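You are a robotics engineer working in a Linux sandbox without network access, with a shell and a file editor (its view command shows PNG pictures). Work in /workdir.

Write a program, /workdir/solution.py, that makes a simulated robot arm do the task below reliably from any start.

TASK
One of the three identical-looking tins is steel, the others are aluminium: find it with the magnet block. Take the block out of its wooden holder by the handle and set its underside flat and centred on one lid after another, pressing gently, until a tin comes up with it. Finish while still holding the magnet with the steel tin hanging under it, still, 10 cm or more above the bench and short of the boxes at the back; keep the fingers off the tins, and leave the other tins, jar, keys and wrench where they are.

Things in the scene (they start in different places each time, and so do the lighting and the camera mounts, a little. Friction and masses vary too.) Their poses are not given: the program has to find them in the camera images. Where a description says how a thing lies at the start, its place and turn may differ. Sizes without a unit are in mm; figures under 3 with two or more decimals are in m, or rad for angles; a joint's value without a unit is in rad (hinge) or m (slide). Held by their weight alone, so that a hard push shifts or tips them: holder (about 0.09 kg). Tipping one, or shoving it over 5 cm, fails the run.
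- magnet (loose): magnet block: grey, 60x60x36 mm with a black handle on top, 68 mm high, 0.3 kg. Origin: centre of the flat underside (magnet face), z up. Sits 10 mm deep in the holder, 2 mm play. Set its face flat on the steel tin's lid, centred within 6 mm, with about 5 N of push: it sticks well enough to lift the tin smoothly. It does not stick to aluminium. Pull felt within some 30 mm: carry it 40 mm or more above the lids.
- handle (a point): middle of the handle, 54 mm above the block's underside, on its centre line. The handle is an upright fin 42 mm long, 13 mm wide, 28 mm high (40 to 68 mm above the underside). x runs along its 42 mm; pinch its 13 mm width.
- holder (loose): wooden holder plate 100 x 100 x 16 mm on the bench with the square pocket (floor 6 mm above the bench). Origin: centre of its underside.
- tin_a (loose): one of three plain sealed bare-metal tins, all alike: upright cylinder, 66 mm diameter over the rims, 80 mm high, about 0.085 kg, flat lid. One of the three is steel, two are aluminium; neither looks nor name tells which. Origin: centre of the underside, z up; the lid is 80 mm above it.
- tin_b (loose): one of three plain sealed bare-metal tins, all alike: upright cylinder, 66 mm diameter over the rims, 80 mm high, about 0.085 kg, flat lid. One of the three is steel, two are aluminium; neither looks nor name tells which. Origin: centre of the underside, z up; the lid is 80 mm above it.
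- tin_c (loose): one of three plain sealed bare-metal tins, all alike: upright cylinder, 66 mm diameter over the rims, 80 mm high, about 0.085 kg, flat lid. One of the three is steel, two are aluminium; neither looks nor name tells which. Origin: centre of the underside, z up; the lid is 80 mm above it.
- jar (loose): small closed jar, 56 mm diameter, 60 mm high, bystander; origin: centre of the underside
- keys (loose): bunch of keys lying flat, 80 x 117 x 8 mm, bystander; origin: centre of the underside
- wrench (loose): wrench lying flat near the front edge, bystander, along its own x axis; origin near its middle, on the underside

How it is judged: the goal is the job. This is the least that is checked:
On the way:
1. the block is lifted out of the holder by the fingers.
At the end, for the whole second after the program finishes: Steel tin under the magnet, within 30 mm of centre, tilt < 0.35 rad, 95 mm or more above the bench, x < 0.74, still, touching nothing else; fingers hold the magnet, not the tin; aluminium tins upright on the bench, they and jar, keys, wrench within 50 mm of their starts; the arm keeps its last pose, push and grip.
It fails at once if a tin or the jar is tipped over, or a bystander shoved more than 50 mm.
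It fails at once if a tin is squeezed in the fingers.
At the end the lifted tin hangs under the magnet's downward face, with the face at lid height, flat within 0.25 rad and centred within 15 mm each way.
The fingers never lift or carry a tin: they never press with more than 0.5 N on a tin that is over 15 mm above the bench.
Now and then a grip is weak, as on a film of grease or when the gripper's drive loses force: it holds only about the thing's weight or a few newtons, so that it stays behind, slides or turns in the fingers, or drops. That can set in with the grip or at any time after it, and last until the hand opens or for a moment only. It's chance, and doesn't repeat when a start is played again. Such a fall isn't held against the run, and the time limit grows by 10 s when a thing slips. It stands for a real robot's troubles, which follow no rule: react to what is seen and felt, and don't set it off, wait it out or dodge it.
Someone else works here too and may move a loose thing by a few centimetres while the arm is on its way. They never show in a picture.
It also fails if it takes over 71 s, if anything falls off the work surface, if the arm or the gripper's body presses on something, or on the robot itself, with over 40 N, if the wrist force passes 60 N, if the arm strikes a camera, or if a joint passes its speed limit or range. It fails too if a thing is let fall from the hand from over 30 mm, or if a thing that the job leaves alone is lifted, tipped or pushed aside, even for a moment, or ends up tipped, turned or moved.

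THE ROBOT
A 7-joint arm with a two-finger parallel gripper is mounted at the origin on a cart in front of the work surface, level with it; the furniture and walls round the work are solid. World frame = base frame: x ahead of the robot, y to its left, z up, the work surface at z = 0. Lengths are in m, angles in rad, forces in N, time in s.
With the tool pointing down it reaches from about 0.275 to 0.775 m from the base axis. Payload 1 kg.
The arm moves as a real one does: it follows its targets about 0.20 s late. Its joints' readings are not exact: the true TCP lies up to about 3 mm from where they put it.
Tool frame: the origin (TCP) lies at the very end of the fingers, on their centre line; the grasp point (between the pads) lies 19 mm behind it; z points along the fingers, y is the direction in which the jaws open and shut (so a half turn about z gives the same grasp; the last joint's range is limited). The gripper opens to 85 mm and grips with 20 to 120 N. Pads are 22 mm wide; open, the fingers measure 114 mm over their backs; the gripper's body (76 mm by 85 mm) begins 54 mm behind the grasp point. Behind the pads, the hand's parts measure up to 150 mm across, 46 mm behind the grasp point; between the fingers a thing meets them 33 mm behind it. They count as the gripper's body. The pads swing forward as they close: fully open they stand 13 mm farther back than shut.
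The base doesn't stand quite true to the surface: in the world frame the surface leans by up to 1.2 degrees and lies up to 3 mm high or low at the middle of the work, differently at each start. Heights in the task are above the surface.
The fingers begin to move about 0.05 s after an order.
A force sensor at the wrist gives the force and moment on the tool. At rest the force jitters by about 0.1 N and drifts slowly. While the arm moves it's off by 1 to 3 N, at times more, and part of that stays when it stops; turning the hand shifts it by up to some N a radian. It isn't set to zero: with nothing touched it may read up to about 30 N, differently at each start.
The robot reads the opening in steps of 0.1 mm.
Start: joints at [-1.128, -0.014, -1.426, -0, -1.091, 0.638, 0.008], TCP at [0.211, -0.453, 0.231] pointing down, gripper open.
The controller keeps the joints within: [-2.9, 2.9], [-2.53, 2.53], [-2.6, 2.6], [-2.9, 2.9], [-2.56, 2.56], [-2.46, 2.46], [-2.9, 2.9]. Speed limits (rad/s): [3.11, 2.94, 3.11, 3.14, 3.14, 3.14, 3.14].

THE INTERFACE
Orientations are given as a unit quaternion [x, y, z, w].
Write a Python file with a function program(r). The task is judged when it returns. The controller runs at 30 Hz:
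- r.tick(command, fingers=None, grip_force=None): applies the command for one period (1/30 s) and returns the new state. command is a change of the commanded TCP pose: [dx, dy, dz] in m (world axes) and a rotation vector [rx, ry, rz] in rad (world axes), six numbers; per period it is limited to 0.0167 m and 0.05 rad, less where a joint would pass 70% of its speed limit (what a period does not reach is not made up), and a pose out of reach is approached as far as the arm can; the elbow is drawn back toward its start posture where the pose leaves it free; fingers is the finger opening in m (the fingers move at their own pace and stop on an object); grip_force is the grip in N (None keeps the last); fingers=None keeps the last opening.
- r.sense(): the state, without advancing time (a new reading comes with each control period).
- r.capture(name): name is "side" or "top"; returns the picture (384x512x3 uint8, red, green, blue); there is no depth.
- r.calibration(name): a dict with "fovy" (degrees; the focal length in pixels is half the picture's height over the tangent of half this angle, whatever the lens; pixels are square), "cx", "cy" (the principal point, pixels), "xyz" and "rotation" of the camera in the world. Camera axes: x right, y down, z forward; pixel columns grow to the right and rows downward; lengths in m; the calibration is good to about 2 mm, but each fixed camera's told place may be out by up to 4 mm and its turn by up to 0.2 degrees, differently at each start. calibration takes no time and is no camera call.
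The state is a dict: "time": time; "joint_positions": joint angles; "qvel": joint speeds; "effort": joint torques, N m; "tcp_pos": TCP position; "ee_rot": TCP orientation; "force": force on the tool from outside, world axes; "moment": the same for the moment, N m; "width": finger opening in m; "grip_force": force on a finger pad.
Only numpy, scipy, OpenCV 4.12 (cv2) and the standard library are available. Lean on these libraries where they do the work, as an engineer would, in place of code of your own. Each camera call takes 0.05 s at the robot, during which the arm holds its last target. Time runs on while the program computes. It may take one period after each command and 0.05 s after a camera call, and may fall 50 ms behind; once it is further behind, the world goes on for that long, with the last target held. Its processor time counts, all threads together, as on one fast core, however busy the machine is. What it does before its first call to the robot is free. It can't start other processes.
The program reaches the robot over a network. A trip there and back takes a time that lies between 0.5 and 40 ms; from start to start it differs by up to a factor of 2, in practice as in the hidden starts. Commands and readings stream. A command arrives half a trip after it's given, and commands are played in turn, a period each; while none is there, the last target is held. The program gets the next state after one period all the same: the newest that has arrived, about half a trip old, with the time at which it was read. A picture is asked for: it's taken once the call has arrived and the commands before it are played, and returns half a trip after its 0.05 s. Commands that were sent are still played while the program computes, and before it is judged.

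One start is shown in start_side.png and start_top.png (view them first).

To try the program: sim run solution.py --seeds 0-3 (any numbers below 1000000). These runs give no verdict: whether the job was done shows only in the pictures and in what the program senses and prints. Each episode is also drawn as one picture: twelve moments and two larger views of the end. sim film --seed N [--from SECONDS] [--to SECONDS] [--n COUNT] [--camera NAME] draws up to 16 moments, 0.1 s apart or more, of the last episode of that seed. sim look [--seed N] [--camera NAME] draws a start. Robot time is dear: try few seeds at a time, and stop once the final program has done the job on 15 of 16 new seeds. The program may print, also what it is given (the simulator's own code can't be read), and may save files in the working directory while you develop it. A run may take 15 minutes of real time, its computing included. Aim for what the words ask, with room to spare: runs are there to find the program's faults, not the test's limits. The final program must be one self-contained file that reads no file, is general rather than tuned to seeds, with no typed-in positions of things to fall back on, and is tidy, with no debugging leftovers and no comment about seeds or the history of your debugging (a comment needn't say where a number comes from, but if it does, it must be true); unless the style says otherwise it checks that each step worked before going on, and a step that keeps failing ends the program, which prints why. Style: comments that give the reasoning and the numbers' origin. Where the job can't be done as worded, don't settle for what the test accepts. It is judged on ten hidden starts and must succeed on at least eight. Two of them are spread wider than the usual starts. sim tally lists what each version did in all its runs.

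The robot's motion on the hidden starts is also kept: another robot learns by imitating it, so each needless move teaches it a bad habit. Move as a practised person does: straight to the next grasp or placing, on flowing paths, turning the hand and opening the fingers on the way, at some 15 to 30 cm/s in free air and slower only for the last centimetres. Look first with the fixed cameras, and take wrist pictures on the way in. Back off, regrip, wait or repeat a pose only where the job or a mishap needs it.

View /workdir/start_side.png

View /workdir/start_top.png

```bash
cd /workdir; ls -la; sim --help; sim run --help; sim look --help; sim film --help; python3 -V; nproc
```

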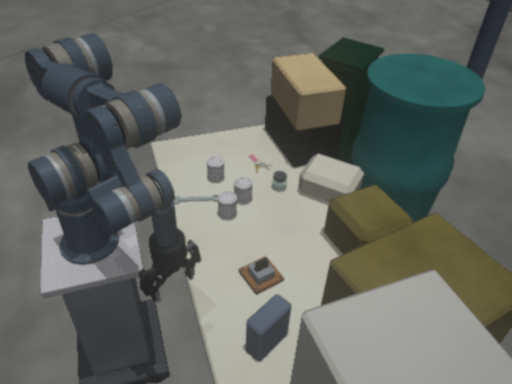

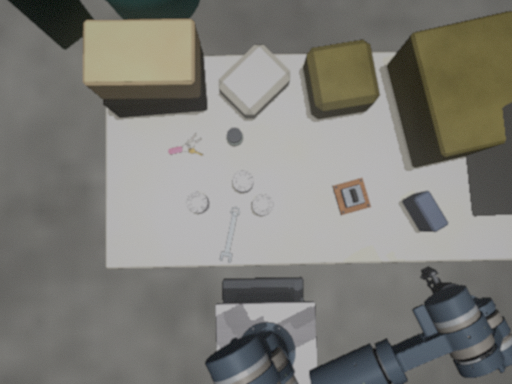

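```text
total 484
drwxr-xr-x  3 agent agent   4096 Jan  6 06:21 .
drwxr-xr-x 23 root  root    4096 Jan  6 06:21 ..
drwxr-xr-x  2 agent agent   4096 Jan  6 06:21 pics
-rw-r--r--  1 agent agent 227441 Jan  1  1970 start_side.png
-rw-r--r--  1 agent agent 251608 Jan  1  1970 start_top.png
usage: sim [-h] {run,look,film,tally} ...

positional arguments:
  {run,look,film,tally}

options:
  -h, --help            show this help message and exit
usage: sim run [-h] [--seeds SEEDS] [--film] program

positional arguments:
  program

options:
  -h, --help     show this help message and exit
  --seeds SEEDS
  --film
usage: sim look [-h] [--seed SEED] [--camera CAMERA]

options:
  -h, --help       show this help message and exit
  --seed SEED
  --camera CAMERA
usage: sim film [-h] [--seed SEED] [--from START] [--to STOP] [--n N]
                [--camera CAMERA]

options:
  -h, --help       show this help message and exit
  --seed SEED
  --from START
  --to STOP
  --n N
  --camera CAMERA
Python 3.13.15
4
```

```bash
cd /workdir; for s in 0 1 2 3 4 5; do sim look --seed $s; done; sim look --seed 0 --camera top; ls -la pics; sim tally
```

```text
picture: /workdir/pics/look_1.png
picture: /workdir/pics/look_2.png
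picture: /workdir/pics/look_3.png
picture: /workdir/pics/look_4.png
picture: /workdir/pics/look_5.png
picture: /workdir/pics/look_6.png
picture: /workdir/pics/look_7.png
total 1628
drwxr-xr-x 2 agent agent   4096 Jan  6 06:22 .
drwxr-xr-x 3 agent agent   4096 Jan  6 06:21 ..
-rw-r--r-- 1 agent agent 230436 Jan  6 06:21 look_1.png
-rw-r--r-- 1 agent agent 232707 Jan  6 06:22 look_2.png
-rw-r--r-- 1 agent agent 232628 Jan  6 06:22 look_3.png
-rw-r--r-- 1 agent agent 234403 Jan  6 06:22 look_4.png
-rw-r--r-- 1 agent agent 229223 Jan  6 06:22 look_5.png
-rw-r--r-- 1 agent agent 236480 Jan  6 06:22 look_6.png
-rw-r--r-- 1 agent agent 251693 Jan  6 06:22 look_7.png
no runs yet
```

```bash
cd /workdir; mkdir -p data; cat > grab.py <<'E'
import numpy as np, pickle, time
def program(r):
    d={}
    for n in ("top","side"):
        d[n]=[r.capture(n) for _ in range(2)]; d[n+'_cal']=r.calibration(n)
    d['s']=r.sense()
    print(d['top_cal'],d['side_cal'],d['s'])
    pickle.dump(d,open('/workdir/data/g_%d.pkl'%int(time.time()*1000),'wb'))
E
time sim run grab.py --seeds 0-3; ls data pics; sim tally
```

```text
seed 0: ran (1.6 s)
  peaks (forces smoothed over 0.04 s; joint_speed as a share of its limit): {'wrist_N': 0.03, 'joint_speed': 0.0}
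  printed:
    {'fovy': 41.36698587223912, 'cx': 255.31326385239043, 'cy': 186.65735354854957, 'xyz': array([0.39244138, 0.04125536, 1.6339878 ]), 'rotation': array([ 0.70753838, -0.70497583,  0.03107621, -0.03785219])} {'fovy': 45.72713002979581, 'cx': 245.25018162488539, 'cy': 187.85079198410506, 'xyz': array([ 0.12806067, -1.09499503,  1.08378236]), 'rotation': array([ 0.89199953, -0.16697377,  0.06548559, -0.41493161])} {'time': 0.2917, 'joint_positions': array([-1.12840892e+00, -1.37652135e-02, -1.42679164e+00,  5.83950577e-05,
           -1.09149185e+00,  6.38406427e-01,  7.60510789e-03]), 'qvel': array([-3.50673419e-04, -7.40244959e-04, -4.59890743e-04,  4.52887219e-05,
           -4.73865677e-04, -8.19201528e-04,  1.11339167e-03]), 'effort': array([-1.23780884e-01, -3.69121905e+01,  2.89543729e+01, -1.04090926e+00,
            1.98818175e+00, -7.98690819e-04,  3.43056639e-02]), 'tcp_pos': array([ 0.21048118, -0.4531525 ,  0.23068007]), 'ee_rot': array([ 8.42977072e-01, -5.37949079e-01, -5.48824556e-04, -3.78430935e-04]), 'force': array([  8.5208678 ,  16.08083034, -27.57663814]), 'moment': array([ 0.51385327, -0.02443469,  0.14931238]), 'grip_force': 0.0, 'width': 0.085344}
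seed 1: ran (1.64 s)
  peaks (forces smoothed over 0.04 s; joint_speed as a share of its limit): {'wrist_N': 0.06, 'joint_speed': 0.0}
  printed:
    {'fovy': 41.36698587223912, 'cx': 255.31326385239043, 'cy': 186.65735354854957, 'xyz': array([0.42110794, 0.0497832 , 1.63025328]), 'rotation': array([-0.70001097,  0.71348246, -0.02379978,  0.01899973])} {'fovy': 45.72713002979581, 'cx': 245.25018162488539, 'cy': 187.85079198410506, 'xyz': array([ 0.16377369, -1.07643374,  1.12391579]), 'rotation': array([ 0.90213541, -0.16107464,  0.05784126, -0.39605687])} {'time': 0.325, 'joint_positions': array([-1.12840544e+00, -1.37562598e-02, -1.42674601e+00,  4.99940542e-05,
           -1.09151768e+00,  6.38406638e-01,  7.59895066e-03]), 'qvel': array([ 5.39860824e-05,  1.82291645e-04, -2.06546559e-04, -9.11228370e-04,
            6.92227551e-04,  6.88872113e-06, -2.56705129e-04]), 'effort': array([ 4.16231153e-01, -3.73061095e+01,  3.89483699e+01, -9.83628227e-01,
            1.94751892e+00,  1.20404251e-02, -4.23909087e-02]), 'tcp_pos': array([ 0.21048149, -0.45315743,  0.23069666]), 'ee_rot': array([ 8.42979311e-01, -5.37945577e-01, -5.46525932e-04, -3.72092508e-04]), 'force': array([  2.50176546, -15.28579992,  -7.08895871]), 'moment': array([0.03829334, 0.00010535, 0.00544715]), 'grip_force': 0.0, 'width': 0.085344}
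seed 2: ran (1.61 s)
  peaks (forces smoothed over 0.04 s; joint_speed as a share of its limit): {'wrist_N': 0.03, 'joint_speed': 0.0}
  printed:
    {'fovy': 41.36698587223912, 'cx': 255.31326385239043, 'cy': 186.65735354854957, 'xyz': array([0.37282055, 0.01847415, 1.65358671]), 'rotation': array([-0.69558746,  0.71671912, -0.02843833,  0.04078059])} {'fovy': 45.72713002979581, 'cx': 245.25018162488539, 'cy': 187.85079198410506, 'xyz': array([ 0.14585495, -1.0992429 ,  1.09354205]), 'rotation': array([ 0.89088133, -0.15933763,  0.06628616, -0.42017631])} {'time': 0.3, 'joint_positions': array([-1.12838896e+00, -1.37554466e-02, -1.42675693e+00,  6.67996451e-05,
           -1.09149857e+00,  6.38396068e-01,  7.60001750e-03]), 'qvel': array([ 2.32625104e-05, -6.11741017e-04, -4.78581925e-04,  2.42059871e-04,
           -5.64157549e-04,  8.85395602e-04, -9.73859604e-05]), 'effort': array([-2.97517686e-01, -3.69507440e+01,  2.89658116e+01, -1.15111845e+00,
            1.96815132e+00, -1.48800865e-03,  2.48925014e-02]), 'tcp_pos': array([ 0.2104986 , -0.45315764,  0.23069205]), 'ee_rot': array([ 8.42984174e-01, -5.37937967e-01, -5.34518132e-04, -3.74346736e-04]), 'force': array([ -0.50961264,  -6.17547999, -23.45092401]), 'moment': array([ 0.17449019, -0.33767522,  0.08122252]), 'grip_force': 0.0, 'width': 0.085344}
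seed 3: ran (1.59 s)
  peaks (forces smoothed over 0.04 s; joint_speed as a share of its limit): {'wrist_N': 0.06, 'joint_speed': 0.0}
  printed:
    {'fovy': 41.36698587223912, 'cx': 255.31326385239043, 'cy': 186.65735354854957, 'xyz': array([0.36141152, 0.03139189, 1.64469904]), 'rotation': array([-0.70157845,  0.71070818, -0.03328719,  0.03966777])} {'fovy': 45.72713002979581, 'cx': 245.25018162488539, 'cy': 187.85079198410506, 'xyz': array([ 0.10552797, -1.09362354,  1.09036256]), 'rotation': array([ 0.89665628, -0.1414893 ,  0.0864923 , -0.41049651])} {'time': 0.2833, 'joint_positions': array([-1.12840197e+00, -1.37539138e-02, -1.42675124e+00,  7.42237972e-05,
           -1.09149386e+00,  6.38407348e-01,  7.61217593e-03]), 'qvel': array([ 3.43506779e-04, -6.00995641e-04,  4.25787589e-05, -1.53757921e-04,
            1.99675639e-04,  1.75019395e-04, -6.05044851e-04]), 'effort': array([-5.88060534e-01, -3.75199334e+01,  3.86504958e+01, -1.17760227e+00,
            1.90059270e+00,  9.28005512e-03,  5.27309621e-02]), 'tcp_pos': array([ 0.21049572, -0.45315935,  0.23069443]), 'ee_rot': array([ 8.42977720e-01, -5.37948078e-01, -5.33593397e-04, -3.78094240e-04]), 'force': array([ 7.5579337 , -0.32936423,  0.32700292]), 'moment': array([-0.0071415 , -0.09840755,  0.06234971]), 'grip_force': 0.0, 'width': 0.085344}
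4 run
data:
g_1799216564971.pkl
g_1799216565315.pkl
g_1799216565682.pkl
g_1799216565895.pkl

pics:
look_1.png
look_2.png
look_3.png
look_4.png
look_5.png
look_6.png
look_7.png
version 1, grab.py: 4 runs, on seeds 0-3; peak wrist force 0 N, highest fall 0 mm, largest shift of a thing to be left alone 0 mm
The program as it stands hasn't run.

real	0m14.201s
user	0m0.052s
sys	0m0.024s
```

```bash
cd /workdir; cat > v.py <<'E'
import pickle,glob,cv2,numpy as np
fs=sorted(glob.glob('data/g_*'))
D=[pickle.load(open(f,'rb')) for f in fs]
for n in('top','side'):
    im=np.vstack([np.hstack([D[0][n][0],D[1][n][0]]),np.hstack([D[2][n][0],D[3][n][0]])])
    cv2.imwrite(f'pics/all_{n}.png',cv2.resize(im[...,::-1],None,fx=1.6,fy=1.6,interpolation=cv2.INTER_CUBIC))
    print(np.std(D[0][n][0].astype(float)-D[0][n][1]))
E
python3 v.py
```

View /workdir/pics/all_top.png

View /workdir/pics/all_side.png

```text
1.9394939148581323
1.1463370337703447
```

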